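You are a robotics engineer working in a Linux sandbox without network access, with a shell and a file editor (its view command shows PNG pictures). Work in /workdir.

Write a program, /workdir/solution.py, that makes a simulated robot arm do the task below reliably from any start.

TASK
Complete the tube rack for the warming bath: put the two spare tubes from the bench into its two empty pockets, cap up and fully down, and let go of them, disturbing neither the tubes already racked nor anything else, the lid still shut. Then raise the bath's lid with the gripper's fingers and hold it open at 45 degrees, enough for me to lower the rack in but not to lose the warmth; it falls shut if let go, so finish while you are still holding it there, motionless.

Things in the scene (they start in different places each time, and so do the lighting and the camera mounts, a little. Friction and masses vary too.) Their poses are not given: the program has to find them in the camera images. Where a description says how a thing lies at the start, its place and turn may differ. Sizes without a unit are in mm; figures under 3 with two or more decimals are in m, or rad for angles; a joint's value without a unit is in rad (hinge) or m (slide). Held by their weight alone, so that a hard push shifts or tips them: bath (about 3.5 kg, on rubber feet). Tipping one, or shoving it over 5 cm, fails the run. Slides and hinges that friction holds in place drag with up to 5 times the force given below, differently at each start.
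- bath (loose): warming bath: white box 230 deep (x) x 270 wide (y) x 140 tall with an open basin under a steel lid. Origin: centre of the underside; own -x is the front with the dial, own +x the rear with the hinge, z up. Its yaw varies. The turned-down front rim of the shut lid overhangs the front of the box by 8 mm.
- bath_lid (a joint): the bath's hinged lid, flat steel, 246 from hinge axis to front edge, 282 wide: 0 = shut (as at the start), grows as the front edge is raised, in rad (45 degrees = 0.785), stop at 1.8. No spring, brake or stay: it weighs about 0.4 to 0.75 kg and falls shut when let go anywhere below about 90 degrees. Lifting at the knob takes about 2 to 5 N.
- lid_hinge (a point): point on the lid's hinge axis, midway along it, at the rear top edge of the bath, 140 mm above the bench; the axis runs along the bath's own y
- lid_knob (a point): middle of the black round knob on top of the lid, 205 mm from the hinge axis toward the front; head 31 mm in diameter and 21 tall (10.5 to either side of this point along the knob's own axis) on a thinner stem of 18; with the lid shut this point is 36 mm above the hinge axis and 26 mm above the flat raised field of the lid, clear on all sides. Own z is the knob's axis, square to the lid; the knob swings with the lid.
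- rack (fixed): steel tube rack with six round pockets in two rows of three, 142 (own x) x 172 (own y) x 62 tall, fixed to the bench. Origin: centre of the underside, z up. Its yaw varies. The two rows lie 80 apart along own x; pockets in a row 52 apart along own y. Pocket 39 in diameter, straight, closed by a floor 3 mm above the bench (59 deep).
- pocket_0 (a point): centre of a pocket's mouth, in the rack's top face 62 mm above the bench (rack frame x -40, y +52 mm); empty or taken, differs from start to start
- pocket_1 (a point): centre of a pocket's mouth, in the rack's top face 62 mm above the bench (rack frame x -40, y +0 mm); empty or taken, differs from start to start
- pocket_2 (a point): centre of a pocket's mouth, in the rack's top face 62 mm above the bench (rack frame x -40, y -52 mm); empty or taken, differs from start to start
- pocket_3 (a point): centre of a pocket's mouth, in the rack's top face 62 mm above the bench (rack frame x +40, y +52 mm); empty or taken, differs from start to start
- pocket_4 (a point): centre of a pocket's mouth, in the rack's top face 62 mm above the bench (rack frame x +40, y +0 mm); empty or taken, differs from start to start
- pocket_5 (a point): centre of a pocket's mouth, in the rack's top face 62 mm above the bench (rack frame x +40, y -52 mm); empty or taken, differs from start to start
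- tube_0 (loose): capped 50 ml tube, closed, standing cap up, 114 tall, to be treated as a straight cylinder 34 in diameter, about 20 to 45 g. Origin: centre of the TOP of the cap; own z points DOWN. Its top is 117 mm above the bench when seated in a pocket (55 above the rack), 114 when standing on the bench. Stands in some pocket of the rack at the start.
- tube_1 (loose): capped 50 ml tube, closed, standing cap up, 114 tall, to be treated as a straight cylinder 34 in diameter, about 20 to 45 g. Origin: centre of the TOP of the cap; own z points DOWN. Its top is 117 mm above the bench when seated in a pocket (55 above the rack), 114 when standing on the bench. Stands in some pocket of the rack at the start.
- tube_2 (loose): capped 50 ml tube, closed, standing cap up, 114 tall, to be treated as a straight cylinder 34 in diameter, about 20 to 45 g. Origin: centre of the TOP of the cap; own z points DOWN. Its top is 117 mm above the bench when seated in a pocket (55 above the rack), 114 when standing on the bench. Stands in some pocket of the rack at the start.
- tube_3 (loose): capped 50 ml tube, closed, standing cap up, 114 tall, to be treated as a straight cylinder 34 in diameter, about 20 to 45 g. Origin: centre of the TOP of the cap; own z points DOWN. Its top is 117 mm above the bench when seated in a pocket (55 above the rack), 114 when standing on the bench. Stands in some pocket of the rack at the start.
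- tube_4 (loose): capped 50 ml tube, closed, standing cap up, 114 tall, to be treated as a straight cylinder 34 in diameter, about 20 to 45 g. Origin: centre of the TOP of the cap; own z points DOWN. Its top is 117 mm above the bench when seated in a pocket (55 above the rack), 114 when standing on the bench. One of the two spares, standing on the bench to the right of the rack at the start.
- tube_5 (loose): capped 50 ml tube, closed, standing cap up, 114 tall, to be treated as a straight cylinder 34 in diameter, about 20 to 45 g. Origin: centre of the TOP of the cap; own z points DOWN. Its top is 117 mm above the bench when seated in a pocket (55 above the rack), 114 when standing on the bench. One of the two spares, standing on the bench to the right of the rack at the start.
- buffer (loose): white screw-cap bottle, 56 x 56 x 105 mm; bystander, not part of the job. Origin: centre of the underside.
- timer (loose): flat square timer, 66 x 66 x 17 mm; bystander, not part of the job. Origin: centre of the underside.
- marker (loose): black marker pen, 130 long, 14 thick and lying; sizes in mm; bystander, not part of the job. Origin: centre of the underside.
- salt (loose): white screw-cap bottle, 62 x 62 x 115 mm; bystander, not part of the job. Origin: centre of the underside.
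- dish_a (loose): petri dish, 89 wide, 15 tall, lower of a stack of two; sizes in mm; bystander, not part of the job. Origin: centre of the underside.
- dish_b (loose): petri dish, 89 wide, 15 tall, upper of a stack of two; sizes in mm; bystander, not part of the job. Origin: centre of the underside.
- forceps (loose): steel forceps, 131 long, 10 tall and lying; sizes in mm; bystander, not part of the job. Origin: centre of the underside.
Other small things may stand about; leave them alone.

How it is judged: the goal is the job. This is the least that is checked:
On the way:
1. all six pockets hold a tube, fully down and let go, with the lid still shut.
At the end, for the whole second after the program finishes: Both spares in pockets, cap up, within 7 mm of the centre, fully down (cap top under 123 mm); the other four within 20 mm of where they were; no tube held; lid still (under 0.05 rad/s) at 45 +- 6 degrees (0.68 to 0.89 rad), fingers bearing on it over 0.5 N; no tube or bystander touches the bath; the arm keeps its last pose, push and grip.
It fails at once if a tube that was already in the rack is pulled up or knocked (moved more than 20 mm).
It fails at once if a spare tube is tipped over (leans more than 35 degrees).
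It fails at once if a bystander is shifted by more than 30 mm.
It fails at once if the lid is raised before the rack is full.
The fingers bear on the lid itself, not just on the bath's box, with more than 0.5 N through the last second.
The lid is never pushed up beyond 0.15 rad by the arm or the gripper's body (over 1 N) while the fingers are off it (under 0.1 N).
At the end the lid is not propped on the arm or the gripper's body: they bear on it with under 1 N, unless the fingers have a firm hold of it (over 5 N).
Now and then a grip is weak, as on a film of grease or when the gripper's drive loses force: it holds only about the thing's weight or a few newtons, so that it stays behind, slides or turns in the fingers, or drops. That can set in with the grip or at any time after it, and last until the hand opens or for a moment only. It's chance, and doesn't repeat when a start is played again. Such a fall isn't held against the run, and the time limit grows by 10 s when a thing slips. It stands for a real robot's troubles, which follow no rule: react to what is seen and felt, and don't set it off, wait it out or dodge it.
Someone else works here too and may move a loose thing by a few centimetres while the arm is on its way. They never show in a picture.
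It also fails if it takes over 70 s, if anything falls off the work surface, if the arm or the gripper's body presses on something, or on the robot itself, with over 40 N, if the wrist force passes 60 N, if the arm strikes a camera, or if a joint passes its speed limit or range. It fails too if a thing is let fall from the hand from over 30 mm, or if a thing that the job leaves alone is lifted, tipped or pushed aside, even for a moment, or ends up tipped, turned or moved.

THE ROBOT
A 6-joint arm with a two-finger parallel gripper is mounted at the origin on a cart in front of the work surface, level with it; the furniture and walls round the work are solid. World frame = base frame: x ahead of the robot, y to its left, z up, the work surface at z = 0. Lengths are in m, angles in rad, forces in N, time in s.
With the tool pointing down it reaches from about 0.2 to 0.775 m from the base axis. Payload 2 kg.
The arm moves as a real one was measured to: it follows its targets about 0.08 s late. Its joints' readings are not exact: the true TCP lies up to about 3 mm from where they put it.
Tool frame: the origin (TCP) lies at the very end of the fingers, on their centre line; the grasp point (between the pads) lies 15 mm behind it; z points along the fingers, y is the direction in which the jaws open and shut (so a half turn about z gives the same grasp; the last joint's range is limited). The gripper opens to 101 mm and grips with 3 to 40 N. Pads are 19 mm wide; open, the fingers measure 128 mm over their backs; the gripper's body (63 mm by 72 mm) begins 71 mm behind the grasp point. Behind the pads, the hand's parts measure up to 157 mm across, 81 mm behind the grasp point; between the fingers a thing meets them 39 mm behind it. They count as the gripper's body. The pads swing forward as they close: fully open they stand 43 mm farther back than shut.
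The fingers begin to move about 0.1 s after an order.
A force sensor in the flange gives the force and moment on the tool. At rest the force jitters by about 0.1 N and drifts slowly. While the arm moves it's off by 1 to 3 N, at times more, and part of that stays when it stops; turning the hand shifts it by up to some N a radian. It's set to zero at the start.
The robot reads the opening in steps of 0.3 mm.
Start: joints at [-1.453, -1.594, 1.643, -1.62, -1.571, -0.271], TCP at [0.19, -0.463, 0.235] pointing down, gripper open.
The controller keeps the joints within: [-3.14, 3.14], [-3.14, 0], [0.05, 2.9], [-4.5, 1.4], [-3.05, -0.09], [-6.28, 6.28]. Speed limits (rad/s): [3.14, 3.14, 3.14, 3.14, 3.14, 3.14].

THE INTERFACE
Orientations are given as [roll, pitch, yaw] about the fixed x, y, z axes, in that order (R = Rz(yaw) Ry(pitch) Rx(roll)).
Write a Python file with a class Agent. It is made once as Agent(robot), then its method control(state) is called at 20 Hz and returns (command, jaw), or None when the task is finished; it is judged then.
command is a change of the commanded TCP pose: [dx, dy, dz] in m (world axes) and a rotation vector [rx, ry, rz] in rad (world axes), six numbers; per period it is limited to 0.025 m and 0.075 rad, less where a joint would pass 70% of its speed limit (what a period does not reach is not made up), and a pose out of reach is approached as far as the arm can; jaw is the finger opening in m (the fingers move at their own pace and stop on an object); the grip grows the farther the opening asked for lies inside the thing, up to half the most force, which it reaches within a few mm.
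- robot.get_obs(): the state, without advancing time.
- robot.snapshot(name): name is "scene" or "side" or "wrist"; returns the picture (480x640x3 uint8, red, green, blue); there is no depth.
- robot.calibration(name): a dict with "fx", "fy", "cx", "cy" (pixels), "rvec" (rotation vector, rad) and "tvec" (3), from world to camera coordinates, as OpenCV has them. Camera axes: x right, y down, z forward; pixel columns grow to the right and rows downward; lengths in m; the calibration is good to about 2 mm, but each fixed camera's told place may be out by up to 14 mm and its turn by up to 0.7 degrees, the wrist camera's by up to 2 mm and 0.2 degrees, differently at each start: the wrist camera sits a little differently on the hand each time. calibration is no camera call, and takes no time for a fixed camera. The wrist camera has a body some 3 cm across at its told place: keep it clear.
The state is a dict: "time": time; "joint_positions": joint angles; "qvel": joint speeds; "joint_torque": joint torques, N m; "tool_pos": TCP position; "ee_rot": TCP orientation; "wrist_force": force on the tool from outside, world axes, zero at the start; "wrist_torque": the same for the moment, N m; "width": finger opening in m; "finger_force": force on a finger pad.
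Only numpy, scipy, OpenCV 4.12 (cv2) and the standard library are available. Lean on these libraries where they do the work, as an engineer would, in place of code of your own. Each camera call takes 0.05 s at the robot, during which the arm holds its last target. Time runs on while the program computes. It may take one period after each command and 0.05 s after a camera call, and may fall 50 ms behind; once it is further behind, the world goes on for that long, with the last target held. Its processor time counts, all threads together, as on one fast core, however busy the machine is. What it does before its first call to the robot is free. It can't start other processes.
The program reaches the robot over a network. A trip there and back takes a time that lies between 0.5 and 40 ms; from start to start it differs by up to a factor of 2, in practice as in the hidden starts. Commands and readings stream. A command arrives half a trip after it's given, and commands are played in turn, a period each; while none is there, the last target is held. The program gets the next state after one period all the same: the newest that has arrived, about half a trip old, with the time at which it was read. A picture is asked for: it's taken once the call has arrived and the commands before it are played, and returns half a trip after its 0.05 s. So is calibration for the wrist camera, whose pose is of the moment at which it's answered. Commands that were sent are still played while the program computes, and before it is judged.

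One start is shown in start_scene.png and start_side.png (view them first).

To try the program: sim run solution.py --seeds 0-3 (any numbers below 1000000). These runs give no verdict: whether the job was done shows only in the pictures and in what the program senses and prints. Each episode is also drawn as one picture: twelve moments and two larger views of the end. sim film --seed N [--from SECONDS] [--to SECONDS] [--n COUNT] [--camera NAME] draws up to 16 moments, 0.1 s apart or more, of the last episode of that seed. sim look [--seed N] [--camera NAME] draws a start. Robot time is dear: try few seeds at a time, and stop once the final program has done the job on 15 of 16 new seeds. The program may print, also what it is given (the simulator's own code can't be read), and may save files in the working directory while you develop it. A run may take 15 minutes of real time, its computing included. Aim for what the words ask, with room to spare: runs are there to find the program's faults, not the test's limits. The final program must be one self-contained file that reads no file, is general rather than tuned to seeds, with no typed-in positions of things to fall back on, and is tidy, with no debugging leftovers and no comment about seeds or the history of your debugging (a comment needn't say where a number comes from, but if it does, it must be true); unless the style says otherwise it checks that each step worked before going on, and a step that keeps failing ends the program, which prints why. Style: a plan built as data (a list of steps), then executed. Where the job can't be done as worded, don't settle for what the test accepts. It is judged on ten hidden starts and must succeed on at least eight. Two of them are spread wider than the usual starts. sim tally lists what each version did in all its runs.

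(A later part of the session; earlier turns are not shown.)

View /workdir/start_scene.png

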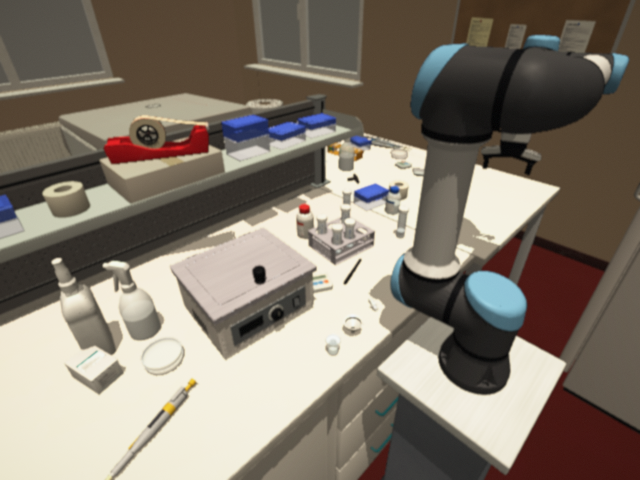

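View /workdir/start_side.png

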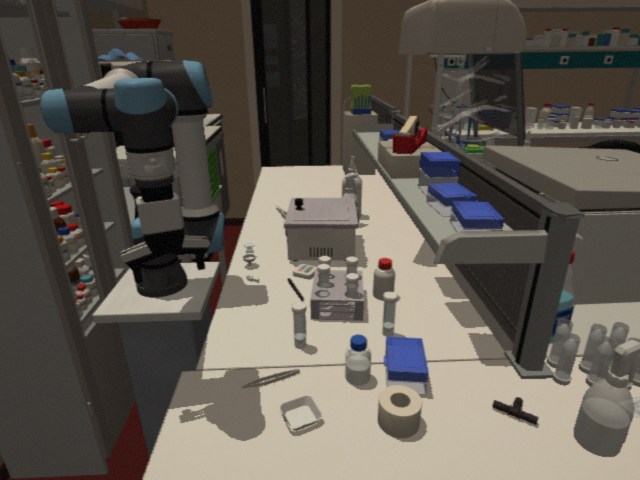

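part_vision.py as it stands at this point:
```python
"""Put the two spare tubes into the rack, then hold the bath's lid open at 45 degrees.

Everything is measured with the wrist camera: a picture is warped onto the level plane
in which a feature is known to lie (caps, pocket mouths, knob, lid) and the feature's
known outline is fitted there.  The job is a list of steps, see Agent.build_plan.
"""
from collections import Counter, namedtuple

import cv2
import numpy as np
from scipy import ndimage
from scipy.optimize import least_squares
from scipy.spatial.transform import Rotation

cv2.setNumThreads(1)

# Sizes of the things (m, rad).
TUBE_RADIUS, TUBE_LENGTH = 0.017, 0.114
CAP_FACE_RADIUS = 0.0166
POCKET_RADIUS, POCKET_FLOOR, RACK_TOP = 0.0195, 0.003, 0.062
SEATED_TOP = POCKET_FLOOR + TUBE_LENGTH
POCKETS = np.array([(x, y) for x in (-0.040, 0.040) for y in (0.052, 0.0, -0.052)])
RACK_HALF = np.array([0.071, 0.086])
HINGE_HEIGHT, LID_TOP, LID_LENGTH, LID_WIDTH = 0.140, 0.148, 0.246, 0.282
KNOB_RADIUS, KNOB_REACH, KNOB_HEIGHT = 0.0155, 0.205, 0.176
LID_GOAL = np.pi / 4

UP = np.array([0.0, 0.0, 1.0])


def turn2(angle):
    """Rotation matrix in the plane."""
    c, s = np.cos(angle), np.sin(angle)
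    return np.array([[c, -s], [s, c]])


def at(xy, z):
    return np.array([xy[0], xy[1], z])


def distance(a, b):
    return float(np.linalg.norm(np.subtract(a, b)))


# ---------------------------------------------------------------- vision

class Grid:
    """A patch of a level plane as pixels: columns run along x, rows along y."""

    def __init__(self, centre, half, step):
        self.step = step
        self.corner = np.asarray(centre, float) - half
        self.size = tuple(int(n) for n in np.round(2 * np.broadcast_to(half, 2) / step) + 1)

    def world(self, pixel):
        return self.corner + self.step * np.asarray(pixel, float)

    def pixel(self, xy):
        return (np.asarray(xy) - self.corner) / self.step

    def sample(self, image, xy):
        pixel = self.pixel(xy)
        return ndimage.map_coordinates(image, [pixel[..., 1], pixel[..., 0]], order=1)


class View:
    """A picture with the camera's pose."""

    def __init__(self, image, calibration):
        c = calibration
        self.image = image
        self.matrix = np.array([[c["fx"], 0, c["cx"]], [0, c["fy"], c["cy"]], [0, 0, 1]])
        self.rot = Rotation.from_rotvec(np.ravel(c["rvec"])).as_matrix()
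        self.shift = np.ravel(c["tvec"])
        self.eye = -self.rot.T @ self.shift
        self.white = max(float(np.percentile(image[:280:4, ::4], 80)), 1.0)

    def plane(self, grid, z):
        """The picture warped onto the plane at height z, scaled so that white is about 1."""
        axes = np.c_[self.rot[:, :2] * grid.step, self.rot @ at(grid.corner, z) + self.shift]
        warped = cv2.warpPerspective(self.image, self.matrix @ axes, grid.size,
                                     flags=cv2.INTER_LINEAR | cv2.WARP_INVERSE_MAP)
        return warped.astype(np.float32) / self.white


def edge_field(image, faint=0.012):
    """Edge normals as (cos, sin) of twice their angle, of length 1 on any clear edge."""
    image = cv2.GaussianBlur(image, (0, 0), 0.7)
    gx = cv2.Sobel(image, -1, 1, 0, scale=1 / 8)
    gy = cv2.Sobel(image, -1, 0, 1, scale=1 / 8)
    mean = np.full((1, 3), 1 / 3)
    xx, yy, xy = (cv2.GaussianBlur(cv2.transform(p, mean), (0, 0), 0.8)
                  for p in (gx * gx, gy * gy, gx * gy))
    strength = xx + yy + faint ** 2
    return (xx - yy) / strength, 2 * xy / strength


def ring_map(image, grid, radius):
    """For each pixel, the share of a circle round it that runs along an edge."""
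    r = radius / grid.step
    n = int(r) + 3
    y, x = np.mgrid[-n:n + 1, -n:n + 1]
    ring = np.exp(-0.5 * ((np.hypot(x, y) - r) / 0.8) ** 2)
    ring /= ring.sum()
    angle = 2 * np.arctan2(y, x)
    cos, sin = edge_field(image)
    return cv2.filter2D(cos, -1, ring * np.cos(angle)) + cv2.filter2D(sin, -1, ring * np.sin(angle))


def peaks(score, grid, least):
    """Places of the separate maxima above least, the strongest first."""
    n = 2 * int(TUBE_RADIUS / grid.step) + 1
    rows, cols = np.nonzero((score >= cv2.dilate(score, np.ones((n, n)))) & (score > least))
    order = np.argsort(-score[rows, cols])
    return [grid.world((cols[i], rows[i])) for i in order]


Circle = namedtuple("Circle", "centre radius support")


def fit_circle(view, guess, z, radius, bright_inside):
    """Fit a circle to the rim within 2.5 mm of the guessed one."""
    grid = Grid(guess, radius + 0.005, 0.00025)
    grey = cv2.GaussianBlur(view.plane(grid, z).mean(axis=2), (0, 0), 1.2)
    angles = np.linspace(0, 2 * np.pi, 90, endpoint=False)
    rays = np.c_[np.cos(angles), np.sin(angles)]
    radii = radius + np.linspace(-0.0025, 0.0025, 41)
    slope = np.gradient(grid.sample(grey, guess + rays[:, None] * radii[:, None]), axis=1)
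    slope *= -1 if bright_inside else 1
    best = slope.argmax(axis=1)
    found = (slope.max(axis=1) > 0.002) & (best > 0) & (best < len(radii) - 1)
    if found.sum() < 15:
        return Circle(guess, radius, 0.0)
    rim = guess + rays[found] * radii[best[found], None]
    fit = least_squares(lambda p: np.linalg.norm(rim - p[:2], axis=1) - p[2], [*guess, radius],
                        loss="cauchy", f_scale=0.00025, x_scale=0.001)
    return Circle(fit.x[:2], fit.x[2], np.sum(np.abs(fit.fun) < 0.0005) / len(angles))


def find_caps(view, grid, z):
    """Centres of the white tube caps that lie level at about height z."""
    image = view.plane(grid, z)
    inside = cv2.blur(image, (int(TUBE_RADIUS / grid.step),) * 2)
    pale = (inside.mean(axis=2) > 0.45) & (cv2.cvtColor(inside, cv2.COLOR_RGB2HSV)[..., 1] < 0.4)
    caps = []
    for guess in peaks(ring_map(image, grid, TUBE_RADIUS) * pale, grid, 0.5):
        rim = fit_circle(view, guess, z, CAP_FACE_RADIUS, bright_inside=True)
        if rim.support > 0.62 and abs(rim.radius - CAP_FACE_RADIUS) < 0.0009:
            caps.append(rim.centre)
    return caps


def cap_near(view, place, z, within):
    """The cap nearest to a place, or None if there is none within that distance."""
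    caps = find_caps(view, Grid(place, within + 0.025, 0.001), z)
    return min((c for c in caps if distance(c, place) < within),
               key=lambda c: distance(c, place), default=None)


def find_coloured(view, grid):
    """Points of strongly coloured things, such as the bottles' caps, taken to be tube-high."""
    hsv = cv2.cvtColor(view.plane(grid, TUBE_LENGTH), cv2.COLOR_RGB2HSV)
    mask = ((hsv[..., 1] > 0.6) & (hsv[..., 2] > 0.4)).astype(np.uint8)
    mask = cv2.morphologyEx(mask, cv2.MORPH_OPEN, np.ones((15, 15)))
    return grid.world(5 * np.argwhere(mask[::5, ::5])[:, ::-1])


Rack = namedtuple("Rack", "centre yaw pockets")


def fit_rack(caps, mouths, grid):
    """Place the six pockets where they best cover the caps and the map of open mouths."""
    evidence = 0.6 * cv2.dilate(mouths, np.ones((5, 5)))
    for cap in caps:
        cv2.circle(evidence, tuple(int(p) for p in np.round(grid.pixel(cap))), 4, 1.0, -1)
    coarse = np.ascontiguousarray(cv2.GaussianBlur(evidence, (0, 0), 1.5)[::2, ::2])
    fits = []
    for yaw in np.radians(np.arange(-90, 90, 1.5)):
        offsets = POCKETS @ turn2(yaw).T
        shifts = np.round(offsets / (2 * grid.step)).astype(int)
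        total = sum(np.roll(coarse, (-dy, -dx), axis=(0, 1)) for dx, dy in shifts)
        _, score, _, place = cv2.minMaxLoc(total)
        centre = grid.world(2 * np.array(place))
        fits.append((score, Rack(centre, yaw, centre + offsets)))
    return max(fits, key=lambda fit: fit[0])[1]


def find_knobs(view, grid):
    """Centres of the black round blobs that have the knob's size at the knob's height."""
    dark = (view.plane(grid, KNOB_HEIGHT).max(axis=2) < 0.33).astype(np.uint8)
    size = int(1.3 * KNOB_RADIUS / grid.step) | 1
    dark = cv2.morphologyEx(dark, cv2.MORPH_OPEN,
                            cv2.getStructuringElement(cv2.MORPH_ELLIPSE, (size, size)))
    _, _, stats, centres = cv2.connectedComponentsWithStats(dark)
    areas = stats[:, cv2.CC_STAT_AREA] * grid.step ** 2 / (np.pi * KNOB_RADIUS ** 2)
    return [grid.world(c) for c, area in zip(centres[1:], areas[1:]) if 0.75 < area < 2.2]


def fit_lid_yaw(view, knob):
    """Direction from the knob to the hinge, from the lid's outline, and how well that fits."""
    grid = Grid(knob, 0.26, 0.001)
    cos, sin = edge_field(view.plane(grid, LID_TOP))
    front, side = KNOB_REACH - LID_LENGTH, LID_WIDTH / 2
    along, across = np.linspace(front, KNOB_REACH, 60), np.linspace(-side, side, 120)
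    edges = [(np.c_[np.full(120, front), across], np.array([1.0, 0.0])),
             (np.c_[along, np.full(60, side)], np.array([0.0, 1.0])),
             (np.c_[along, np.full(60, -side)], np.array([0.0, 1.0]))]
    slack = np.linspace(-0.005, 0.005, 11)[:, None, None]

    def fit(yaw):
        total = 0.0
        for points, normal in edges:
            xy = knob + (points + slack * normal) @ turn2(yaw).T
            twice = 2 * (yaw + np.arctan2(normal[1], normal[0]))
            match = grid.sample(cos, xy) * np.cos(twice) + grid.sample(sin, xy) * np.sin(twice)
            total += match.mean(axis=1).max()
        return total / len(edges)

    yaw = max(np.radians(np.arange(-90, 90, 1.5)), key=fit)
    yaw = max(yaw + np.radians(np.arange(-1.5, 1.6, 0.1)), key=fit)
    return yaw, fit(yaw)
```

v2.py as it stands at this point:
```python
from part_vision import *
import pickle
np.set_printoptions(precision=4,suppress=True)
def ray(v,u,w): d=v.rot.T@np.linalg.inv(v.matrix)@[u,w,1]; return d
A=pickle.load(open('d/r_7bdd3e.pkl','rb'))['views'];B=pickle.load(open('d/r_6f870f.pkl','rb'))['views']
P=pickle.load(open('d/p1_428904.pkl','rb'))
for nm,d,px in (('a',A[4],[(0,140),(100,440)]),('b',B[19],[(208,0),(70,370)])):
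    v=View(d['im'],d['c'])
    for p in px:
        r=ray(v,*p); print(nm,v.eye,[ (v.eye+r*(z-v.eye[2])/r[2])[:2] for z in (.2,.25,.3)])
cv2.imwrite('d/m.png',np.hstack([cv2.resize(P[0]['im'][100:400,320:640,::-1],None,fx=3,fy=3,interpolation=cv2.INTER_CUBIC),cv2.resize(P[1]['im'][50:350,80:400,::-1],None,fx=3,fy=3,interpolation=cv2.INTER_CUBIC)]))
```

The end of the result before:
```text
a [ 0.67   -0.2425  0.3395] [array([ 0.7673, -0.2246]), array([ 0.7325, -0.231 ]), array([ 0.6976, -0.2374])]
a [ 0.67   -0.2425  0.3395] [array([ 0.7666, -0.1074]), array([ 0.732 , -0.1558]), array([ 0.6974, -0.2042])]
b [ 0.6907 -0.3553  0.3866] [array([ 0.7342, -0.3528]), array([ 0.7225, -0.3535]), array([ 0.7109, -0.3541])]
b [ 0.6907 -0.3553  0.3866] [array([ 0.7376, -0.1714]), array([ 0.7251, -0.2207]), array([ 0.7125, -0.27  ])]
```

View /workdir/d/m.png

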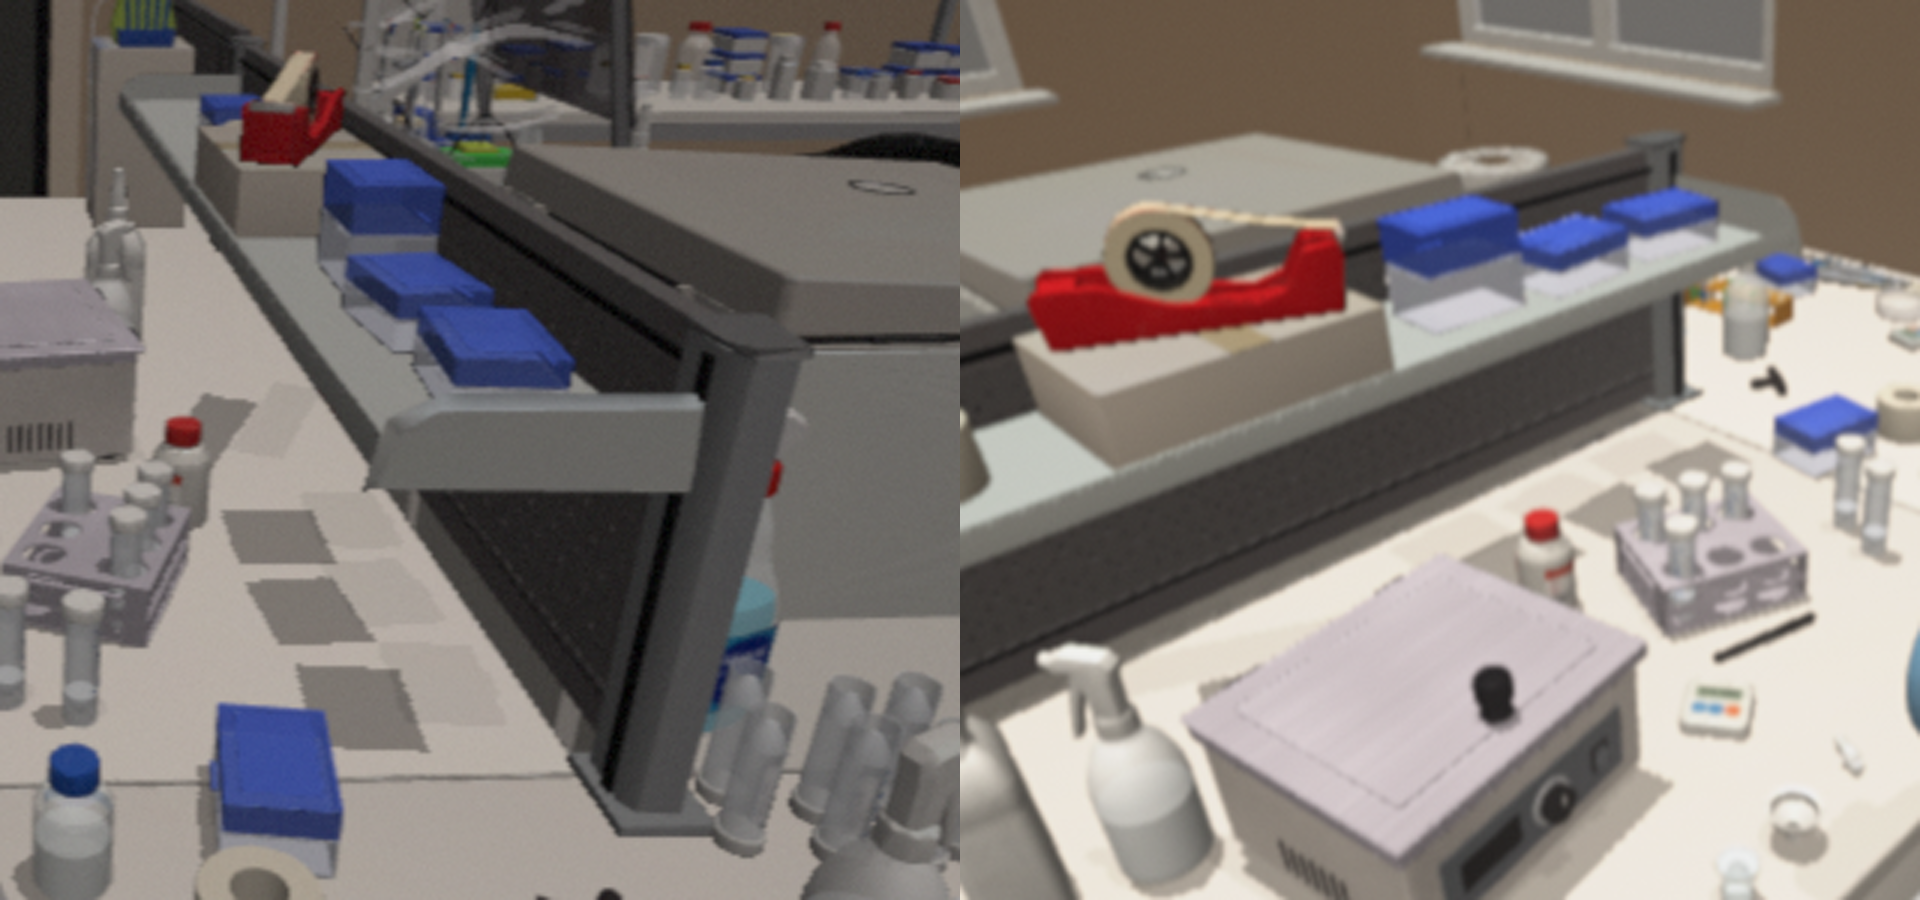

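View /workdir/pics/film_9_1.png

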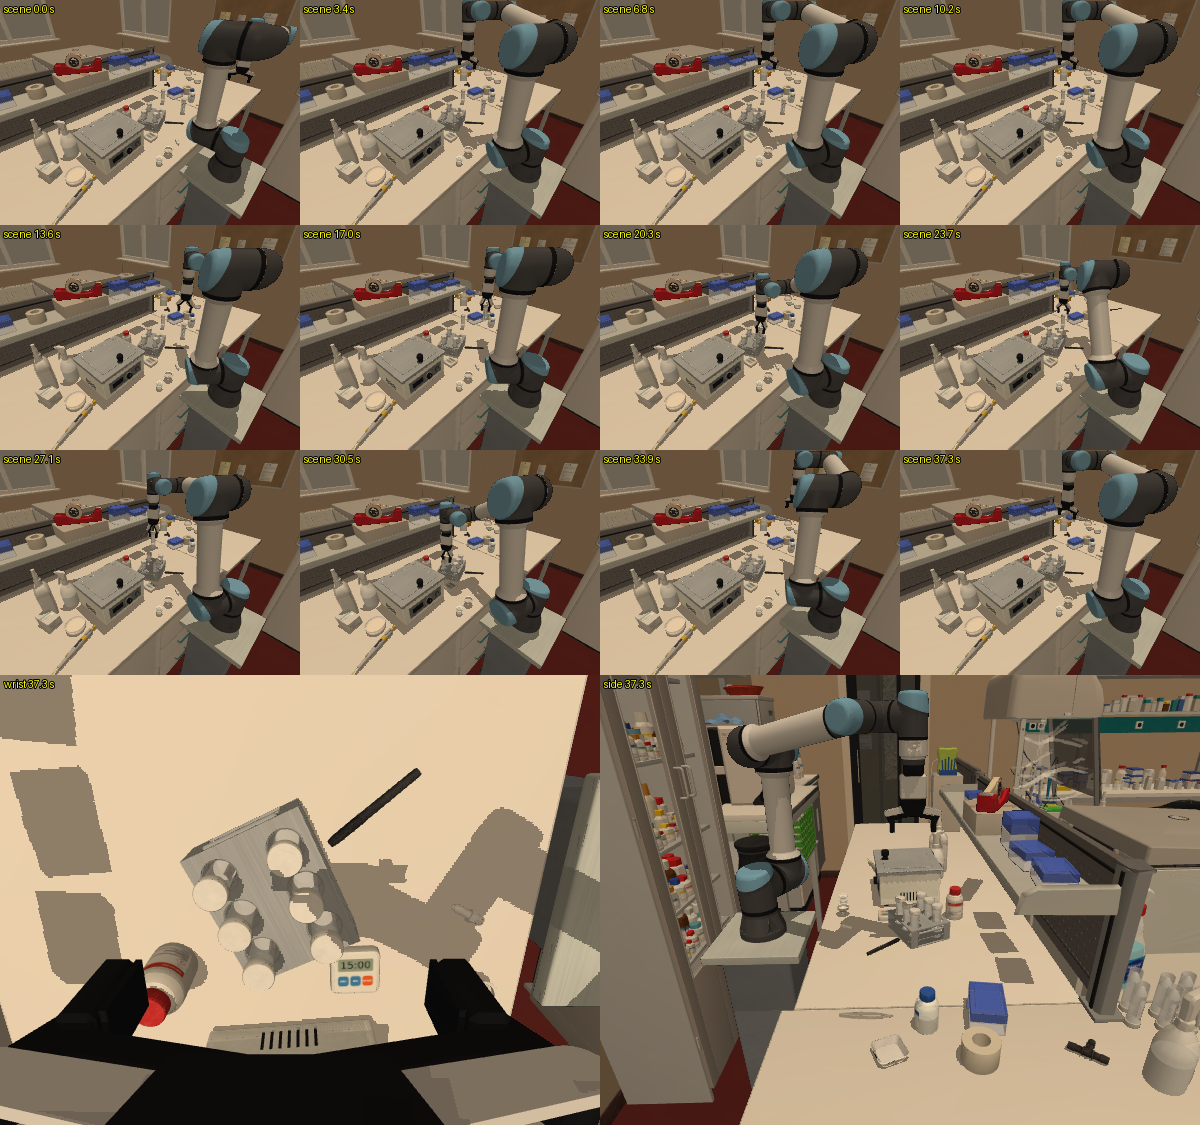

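```bash
cd /workdir; cat > v3.py <<'E'
from part_vision import *
import pickle
np.set_printoptions(precision=4,suppress=True)
P=pickle.load(open('d/p1_428904.pkl','rb'))
def ray(v,u,w): return v.rot.T@np.linalg.inv(v.matrix)@[u,w,1]
s=View(P[0]['im'],P[0]['c']); c=View(P[1]['im'],P[1]['c'])
S=lambda x,y:ray(s,320+(x-1)/3,100+(y-1)/3); C=lambda x,y:ray(c,80+(x-961)/3,50+(y-1)/3)
def line(a,b):
    # x,z of a line along y
    A=np.array([[a[0],-b[0]],[a[2],-b[2]]]); t=np.linalg.solve(A,(c.eye-s.eye)[[0,2]]); return s.eye+t[0]*a
r=S(617,830); print('post',s.eye-r*s.eye[2]/r[2])
r=S(690,815); y=(s.eye-r*s.eye[2]/r[2]);print(y)
for p in [(368,488),(386,420),(440,398),(690,490)]:
    r=S(*p); print([s.eye+r*(yy-s.eye[1])/r[1] for yy in (y[1],y[1]+.02)])
print('low lip',line(S(368,488),C(960,600)),line(S(215,250),C(1400,425)))
print('top',line(S(380,440),C(960,530)),line(S(380,440),C(1400,380)))
E
python3 v3.py; for s in $(seq 8 31); do sim look --seed $s --camera side; done | tail -1; python3 -c "
import cv2,numpy as np
im=[cv2.resize(cv2.imread(f'/workdir/pics/look_{i}.png')[180:400,230:470],None,fx=4/3,fy=4/3,interpolation=cv2.INTER_CUBIC) for i in range(9,33)]
cv2.imwrite('/workdir/d/m.png',np.vstack([np.hstack(im[i:i+6]) for i in range(0,24,6)]))" ; ls pics
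```

```text
post [ 0.929  -0.4546  0.    ]
[ 0.9932 -0.4395  0.    ]
[array([ 0.7088, -0.4395,  0.2801]), array([ 0.7162, -0.4195,  0.2702])]
[array([ 0.7145, -0.4395,  0.3295]), array([ 0.722 , -0.4195,  0.3209])]
[array([ 0.7479, -0.4395,  0.3449]), array([ 0.7563, -0.4195,  0.3367])]
[array([ 0.9295, -0.4395,  0.277 ]), array([ 0.9426, -0.4195,  0.267 ])]
low lip [ 0.7248 -0.396   0.2585] [0.7413 0.2492 0.2504]
top [ 0.7101 -0.4455  0.3179] [ 0.7215 -0.415   0.3042]
picture: /workdir/pics/look_32.png
film_7_1.png
film_7_2.png
film_7_3.png
film_7_4.png
film_7_5.png
film_7_6.png
film_9_0.png
film_9_1.png
look_1.png
look_10.png
look_11.png
look_12.png
look_13.png
look_14.png
look_15.png
look_16.png
look_17.png
look_18.png
look_19.png
look_2.png
look_20.png
look_21.png
look_22.png
look_23.png
look_24.png
look_25.png
look_26.png
look_27.png
look_28.png
look_29.png
look_3.png
look_30.png
look_31.png
look_32.png
look_4.png
look_5.png
look_6.png
look_7.png
look_8.png
look_9.png
```

View /workdir/d/m.png

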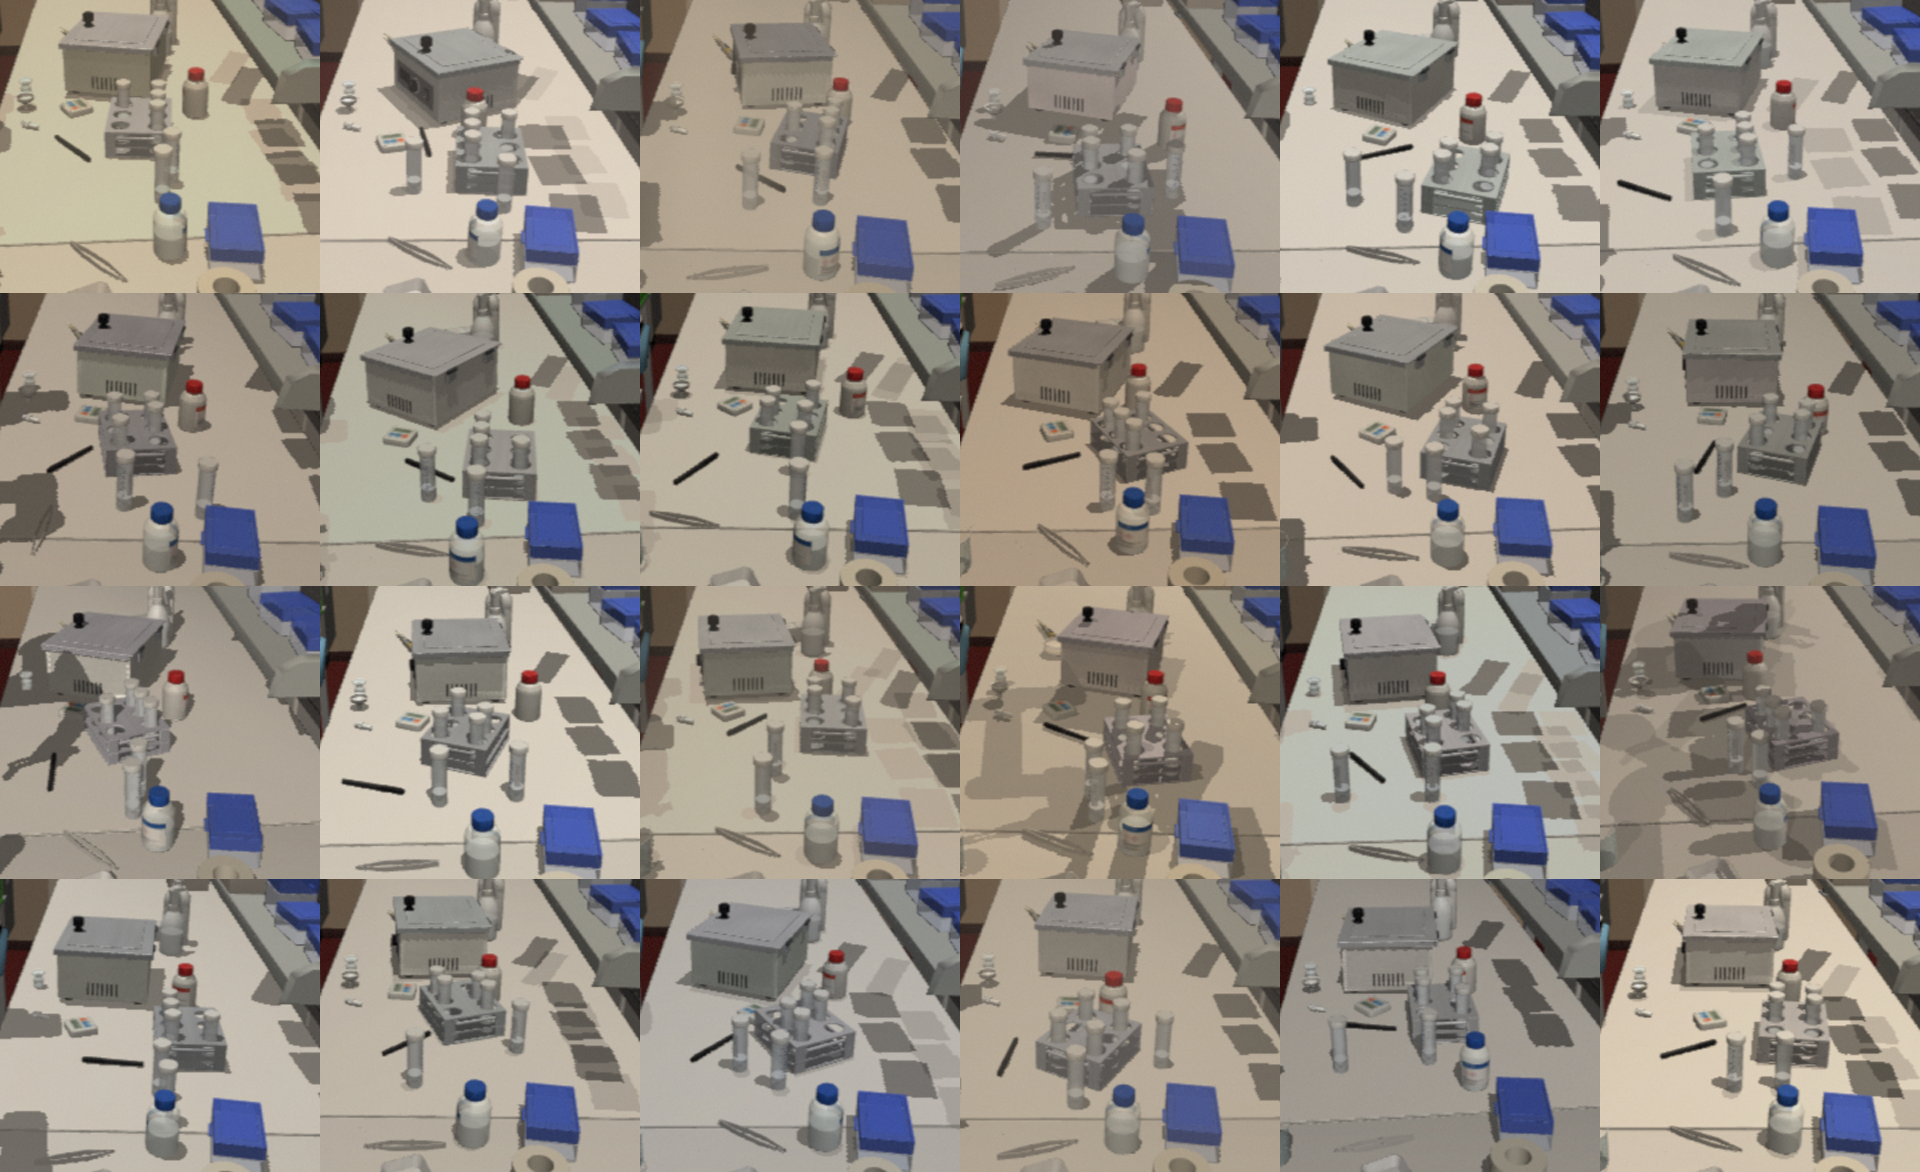

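```bash
cd /workdir; python3 - <<'E'
s=open('part_vision.py').read()
a=s.index('class View:')
s=s[:a]+'''class View:
    """A picture with the camera's pose, corrected by mount (rotation vector, shift)."""

    def __init__(self, image, calibration, mount=np.zeros(6)):
        self.image, self.calibration = image, calibration
        c = calibration
        self.matrix = np.array([[c["fx"], 0, c["cx"]], [0, c["fy"], c["cy"]], [0, 0, 1]])
        fix = Rotation.from_rotvec(mount[:3]).as_matrix()
        self.rot = fix @ Rotation.from_rotvec(np.ravel(c["rvec"])).as_matrix()
        self.shift = fix @ np.ravel(c["tvec"]) + mount[3:]
        self.eye = -self.rot.T @ self.shift

    def remounted(self, mount):
        return View(self.image, self.calibration, mount)

    @cached_property
    def white(self):
        return max(float(np.percentile(self.image[:280:4, ::4], 85)), 1.0)

    @cached_property
    def tone(self):
        """Log brightness, in which an edge is about as strong in shadow as in light."""
        return np.log(cv2.GaussianBlur(self.image.astype(np.float32), (0, 0), 0.6) + 20)

    def homography(self, z):
        return self.matrix @ np.c_[self.rot[:, :2], self.rot[:, 2] * z + self.shift]

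    def project(self, xy, z):
        return cv2.perspectiveTransform(np.reshape(xy, (1, -1, 2)), self.homography(z))[0]

    def unproject(self, pixels, z):
        return cv2.perspectiveTransform(np.reshape(pixels, (1, -1, 2)),
                                        np.linalg.inv(self.homography(z)))[0]

    def plane(self, grid, z):
        """The picture warped onto the plane at height z, scaled so that white is about 1."""
        to_world = np.array([[grid.step, 0, grid.corner[0]], [0, grid.step, grid.corner[1]], [0, 0, 1]])
        warped = cv2.warpPerspective(self.image, self.homography(z) @ to_world, grid.size,
                                     flags=cv2.INTER_LINEAR | cv2.WARP_INVERSE_MAP)
        return warped.astype(np.float32) / self.white


def edge_field(image, faint=0.008):
    """Edge normals as (cos, sin) of twice their angle, of length 1 on any clear edge."""
    image = cv2.GaussianBlur(np.log(image + 0.15), (0, 0), 0.7)
    gx = cv2.Sobel(image, -1, 1, 0, scale=1 / 8)
    gy = cv2.Sobel(image, -1, 0, 1, scale=1 / 8)
    mean = np.full((1, 3), 1 / 3)
    xx, yy, xy = (cv2.GaussianBlur(cv2.transform(p, mean), (0, 0), 0.8)
                  for p in (gx * gx, gy * gy, gx * gy))
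    strength = xx + yy + faint ** 2
    return (xx - yy) / strength, 2 * xy / strength


def ring_map(image, grid, radius):
    """For each pixel, the share of a circle round it that runs along an edge."""
    r = radius / grid.step
    n = int(r) + 3
    y, x = np.mgrid[-n:n + 1, -n:n + 1]
    ring = np.exp(-0.5 * ((np.hypot(x, y) - r) / 0.8) ** 2)
    ring /= ring.sum()
    angle = 2 * np.arctan2(y, x)
    cos, sin = edge_field(image)
    return cv2.filter2D(cos, -1, ring * np.cos(angle)) + cv2.filter2D(sin, -1, ring * np.sin(angle))


def peaks(score, grid, least):
    """Places of the separate maxima above least, the strongest first."""
    n = 2 * int(0.012 / grid.step) + 1
    rows, cols = np.nonzero((score >= cv2.dilate(score, np.ones((n, n)))) & (score > least))
    order = np.argsort(-score[rows, cols])
    return [grid.world((cols[i], rows[i])) for i in order]


def fit_outline(view, z, points, normals, third, reach):
    """Lay an outline in the plane z onto the picture's edges, light or dark alike.

    It may shift by up to reach, and change by up to half that in a third way that moves each
    point along its normal in proportion to third.  Returns the three changes and the share of
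    the points that then lie on an edge.
    """
    step = reach / 25
    offsets = step * np.arange(-40, 41)
    pixel = distance(view.eye, at(points.mean(axis=0), z)) / view.matrix[0, 0]
    lines = points[:, None] + normals[:, None] * offsets[:, None]
    sideways = pixel * normals[:, None] @ turn2(np.pi / 2)
    left, middle, right = (
        cv2.remap(view.tone, view.project(lines + k * sideways, z).reshape(lines.shape).astype(np.float32),
                  None, cv2.INTER_CUBIC, borderMode=cv2.BORDER_REPLICATE) for k in (-1, 0, 1))
    across, along = (ndimage.gaussian_filter1d((slope ** 2).mean(axis=2), 0.9 * pixel / step, axis=1)
                     for slope in (np.gradient((left + middle + right) / 3, step / pixel, axis=1),
                                   (right - left) / 2))
    edges = (across == ndimage.maximum_filter1d(across, 3, axis=1)) & (across > 6 * along + 0.005 ** 2)
    edges[:, [0, -1]] = False
    gaps = np.where(edges[:, None], np.abs(offsets[:, None] - offsets), np.inf)
    nearest = offsets[gaps.argmin(axis=2)]
    tolerance = max(0.7 * pixel, 3 * step)
    votes = np.exp(-0.5 * (gaps.min(axis=2) / tolerance) ** 2)

    basis = np.c_[normals, third]
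    rows = np.arange(len(points))

    def columns(changes):
        return np.clip(np.round(changes @ basis.T / step).astype(int) + 40, 0, 80)

    trials = reach / 6 * np.mgrid[-6:7, -6:7, -3:4].reshape(3, -1).T
    change = trials[votes[rows, columns(trials)].sum(axis=1).argmax()]
    for _ in range(5):
        weight = np.sqrt(votes[rows, columns(change)])
        miss = nearest[rows, columns(change)] - basis @ change
        change = change + np.linalg.lstsq(basis * weight[:, None], miss * weight, rcond=1e-3)[0]
    return change, float(np.mean(votes[rows, columns(change)] > 0.5))


def ring(count):
    angles = np.linspace(0, 2 * np.pi, count, endpoint=False)
    return np.c_[np.cos(angles), np.sin(angles)]


def sides(low, high, count):
    """Points along the four sides of a rectangle, and their normals."""
    corners = np.array([low, (high[0], low[1]), high, (low[0], high[1]), low])
    points = np.vstack([np.linspace(a, b, count + 2)[1:-1] for a, b in zip(corners, corners[1:])])
    return points, np.repeat([(0.0, -1.0), (1.0, 0.0), (0.0, 1.0), (-1.0, 0.0)], count, axis=0)


def fit_shape(view, z, points, normals, centre, yaw, reach):
    """Refine the place and yaw of a flat shape; also returns the share of it that is seen."""
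    points, normals = points @ turn2(yaw).T, normals @ turn2(yaw).T
    swing = points[:, 0] * normals[:, 1] - points[:, 1] * normals[:, 0]
    lever = np.abs(swing).max() / 2
    change, support = fit_outline(view, z, centre + points, normals, swing / lever, reach)
    return centre + change[:2], yaw + change[2] / lever, support


Cap = namedtuple("Cap", "centre radius support")


def fit_cap(view, guess, z):
    rays = ring(72)
    change, support = fit_outline(view, z, guess + TUBE_RADIUS * rays, rays, np.ones(72), 0.003)
    return Cap(guess + change[:2], TUBE_RADIUS + change[2], support)


def find_caps(view, grid, z):
    """The white tube caps that lie level at about height z."""
    image = view.plane(grid, z)
    inside = cv2.blur(image, (int(TUBE_RADIUS / grid.step),) * 2)
    pale = (inside.mean(axis=2) > 0.3) & (cv2.cvtColor(inside, cv2.COLOR_RGB2HSV)[..., 1] < 0.45)
    guesses = peaks(ring_map(image, grid, TUBE_RADIUS) * pale, grid, 0.45)
    caps = [fit_cap(view, guess, z) for guess in guesses[:14]]
    return [c for c in caps if c.support > 0.55 and abs(c.radius - TUBE_RADIUS) < 0.0009]
'''
s=s.replace("from collections import Counter, namedtuple\n","from collections import Counter, namedtuple\nfrom functools import cached_property\n").replace("CAP_FACE_RADIUS = 0.0166\n","")
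old=open('part_vision.py').read()
open('old_tail.py','w').write(old[old.index('def cap_near'):])
open('part_vision.py','w').write(s)
E
cat > v4.py <<'E'
from part_vision import *
import pickle,time
np.set_printoptions(precision=1,suppress=True)
A=pickle.load(open('d/r_7bdd3e.pkl','rb'))['views'];B=pickle.load(open('d/r_6f870f.pkl','rb'))['views']
P=pickle.load(open('d/p1_428904.pkl','rb'))[2:]
g=Grid((0.48, -0.17), np.array([0.28, 0.32]), 0.001)
for nm,L in (('s0',A[:6]),('s1',[B[i] for i in (0,1,2,9,10,11,12,16,17,21)]),('s6',P)):
    for d in L:
        v=View(d['im'],d['c']); t=time.process_time()
        C=find_caps(v,g,.1155)
        print(nm,'%.2fs'%(time.process_time()-t),' '.join('(%.1f %.1f r%.1f s%.2f)'%(*(c.centre*1e3),c.radius*1e3,c.support) for c in sorted(C,key=lambda c:c.centre[1])))
pts,nor=sides(-RACK_HALF,RACK_HALF,30)
r=ring(30); pts=np.vstack([pts]+[p+.0205*r for p in POCKETS]); nor=np.vstack([nor]+[r]*6)
for L,c,y in ((A[1:6],(.640,-.158),-.08),([B[i] for i in (2,9,10,21)],(.526,-.025),.445),(P[2:4],(.566,-.112),-.384)):
    for d in L:
        v=View(d['im'],d['c']); cc,yy,s=fit_shape(v,.062,pts,nor,np.array(c),y,.004); cc,yy,s=fit_shape(v,.062,pts,nor,cc,yy,.003); print(cc*1e3,round(np.degrees(yy),2),round(s,2))
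for i in (13,14,15,18,19,20):
    d=B[i]; v=View(d['im'],d['c']); c=fit_cap(v,d['pos'][:2],d['pos'][2]+.042); print((c.centre-d['pos'][:2])@turn2(d['st']['ee_rot'][2])*1e3,c.radius,c.support)
E
python3 v4.py
```

```text
s0 0.10s (401.2 -356.0 r17.9 s0.68) (495.6 -256.9 r16.4 s0.94) (580.3 -236.8 r17.4 s0.56) (595.3 -203.1 r17.0 s1.00) (599.5 -151.4 r16.9 s0.85)
s0 0.10s (399.9 -354.4 r16.4 s0.62) (495.4 -256.9 r16.4 s1.00) (650.1 -226.7 r17.1 s0.58) (595.0 -204.5 r16.9 s0.97) (679.7 -158.8 r16.9 s0.86) (599.2 -152.5 r16.9 s0.96) (587.4 -128.8 r17.5 s0.60)
s0 0.10s (652.8 -210.8 r17.0 s0.60) (594.7 -205.8 r16.8 s0.99) (679.5 -160.3 r16.7 s0.99) (599.0 -154.0 r16.7 s0.99) (589.4 -115.0 r17.7 s0.83) (684.3 -108.8 r16.6 s0.90)
s0 0.07s (683.9 -108.8 r16.9 s0.89)
s0 0.08s (592.9 -205.0 r17.0 s0.83) (678.2 -159.1 r16.8 s0.78) (597.2 -152.9 r17.0 s0.58) (683.0 -107.4 r16.7 s0.94)
s0 0.11s (495.2 -257.1 r17.4 s0.89) (595.1 -204.4 r16.9 s0.99) (680.3 -158.8 r16.9 s0.88) (599.3 -152.4 r16.9 s0.60) (685.0 -107.1 r16.8 s0.88) (328.1 -5.6 r17.2 s0.81) (313.1 25.2 r16.4 s0.69)
s1 0.08s (660.6 -281.0 r17.4 s0.76) (456.2 -278.8 r16.6 s0.81) (508.3 -133.9 r17.3 s0.72)
s1 0.10s (660.4 -281.3 r17.1 s0.79) (456.4 -278.5 r16.5 s0.97) (508.1 -119.2 r17.5 s0.82) (585.1 -53.1 r16.6 s0.71) (551.8 -47.5 r16.5 s0.69) (490.5 -39.9 r17.0 s1.00)
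s1 0.09s (585.0 -54.0 r16.7 s0.92) (490.1 -40.8 r17.0 s0.78) (554.3 -32.2 r17.7 s0.76) (540.8 40.0 r16.6 s0.79)
s1 0.08s (513.4 -93.3 r17.2 s0.82) (584.2 -53.2 r16.8 s0.97) (489.1 -40.4 r16.8 s0.97) (467.0 6.9 r16.9 s0.72) (539.7 41.2 r16.7 s0.58)
s1 0.07s (488.7 -41.1 r16.8 s1.00) (466.4 5.8 r16.8 s0.90) (539.2 40.5 r16.9 s1.00)
s1 0.08s (455.4 -277.8 r16.5 s1.00) (503.9 -124.5 r16.5 s0.56) (540.2 43.1 r17.0 s0.94)
s1 0.08s (455.6 -278.1 r16.5 s0.96)
s1 0.07s (659.1 -281.1 r16.6 s0.96) (597.8 -94.5 r17.1 s0.57)
s1 0.07s (659.1 -280.6 r16.9 s0.90)
s1 0.09s (509.9 -89.2 r16.9 s0.96) (583.7 -53.7 r16.9 s0.96) (489.1 -40.8 r16.8 s0.96) (562.1 -8.0 r16.9 s0.96) (466.9 6.0 r17.0 s0.79) (539.5 40.8 r17.2 s0.75)
s6 0.10s (527.8 -319.9 r16.5 s1.00) (467.9 -295.0 r16.5 s1.00) (500.8 -180.2 r17.7 s0.93) (583.9 -173.7 r17.2 s0.72) (517.7 -138.6 r17.4 s0.92)
s6 0.07s (527.8 -319.7 r16.6 s1.00) (467.7 -294.2 r17.0 s0.81) (497.7 -183.3 r17.3 s0.78)
s6 0.10s (583.5 -176.1 r16.8 s0.99) (500.9 -155.7 r17.5 s0.93) (603.5 -127.2 r16.9 s0.93) (517.1 -116.0 r17.5 s0.86) (623.3 -77.8 r16.9 s0.83) (548.2 -48.9 r16.7 s0.76)
s6 0.09s (583.0 -176.0 r16.8 s0.96) (602.9 -127.3 r16.8 s0.99) (622.4 -78.3 r16.7 s0.89) (547.9 -49.5 r16.6 s0.93)
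s6 0.07s (289.0 103.0 r17.2 s0.93)
s6 0.08s (502.2 -60.8 r16.9 s0.69) (551.4 -55.2 r17.0 s0.85)
[ 639.2 -157. ] -4.62 0.55
[ 639.1 -157.6] -4.52 0.48
[ 639.8 -157.2] -4.42 0.22
[ 638.5 -156.3] -4.5 0.35
[ 639.1 -157.1] -4.39 0.4
[526.5 -24.5] 25.12 0.5
[525.8 -23.6] 25.15 0.36
[525. -23.] 25.07 0.3
[525.6 -23.8] 25.09 0.46
[ 565.8 -113.3] -22.24 0.41
[ 565.4 -113.1] -22.05 0.6
[-0.4  1.9] 0.016674351929040074 0.6388888888888888
[-0.4  1.9] 0.01663778040842128 0.7222222222222222
[-0.5  1.8] 0.016684009693472654 0.6388888888888888
[-1.3  1.6] 0.01701566405819094 0.5972222222222222
[0.5 1.4] 0.016664677959142317 0.6944444444444444
[0.5 1.5] 0.016601525505806694 0.6111111111111112
```

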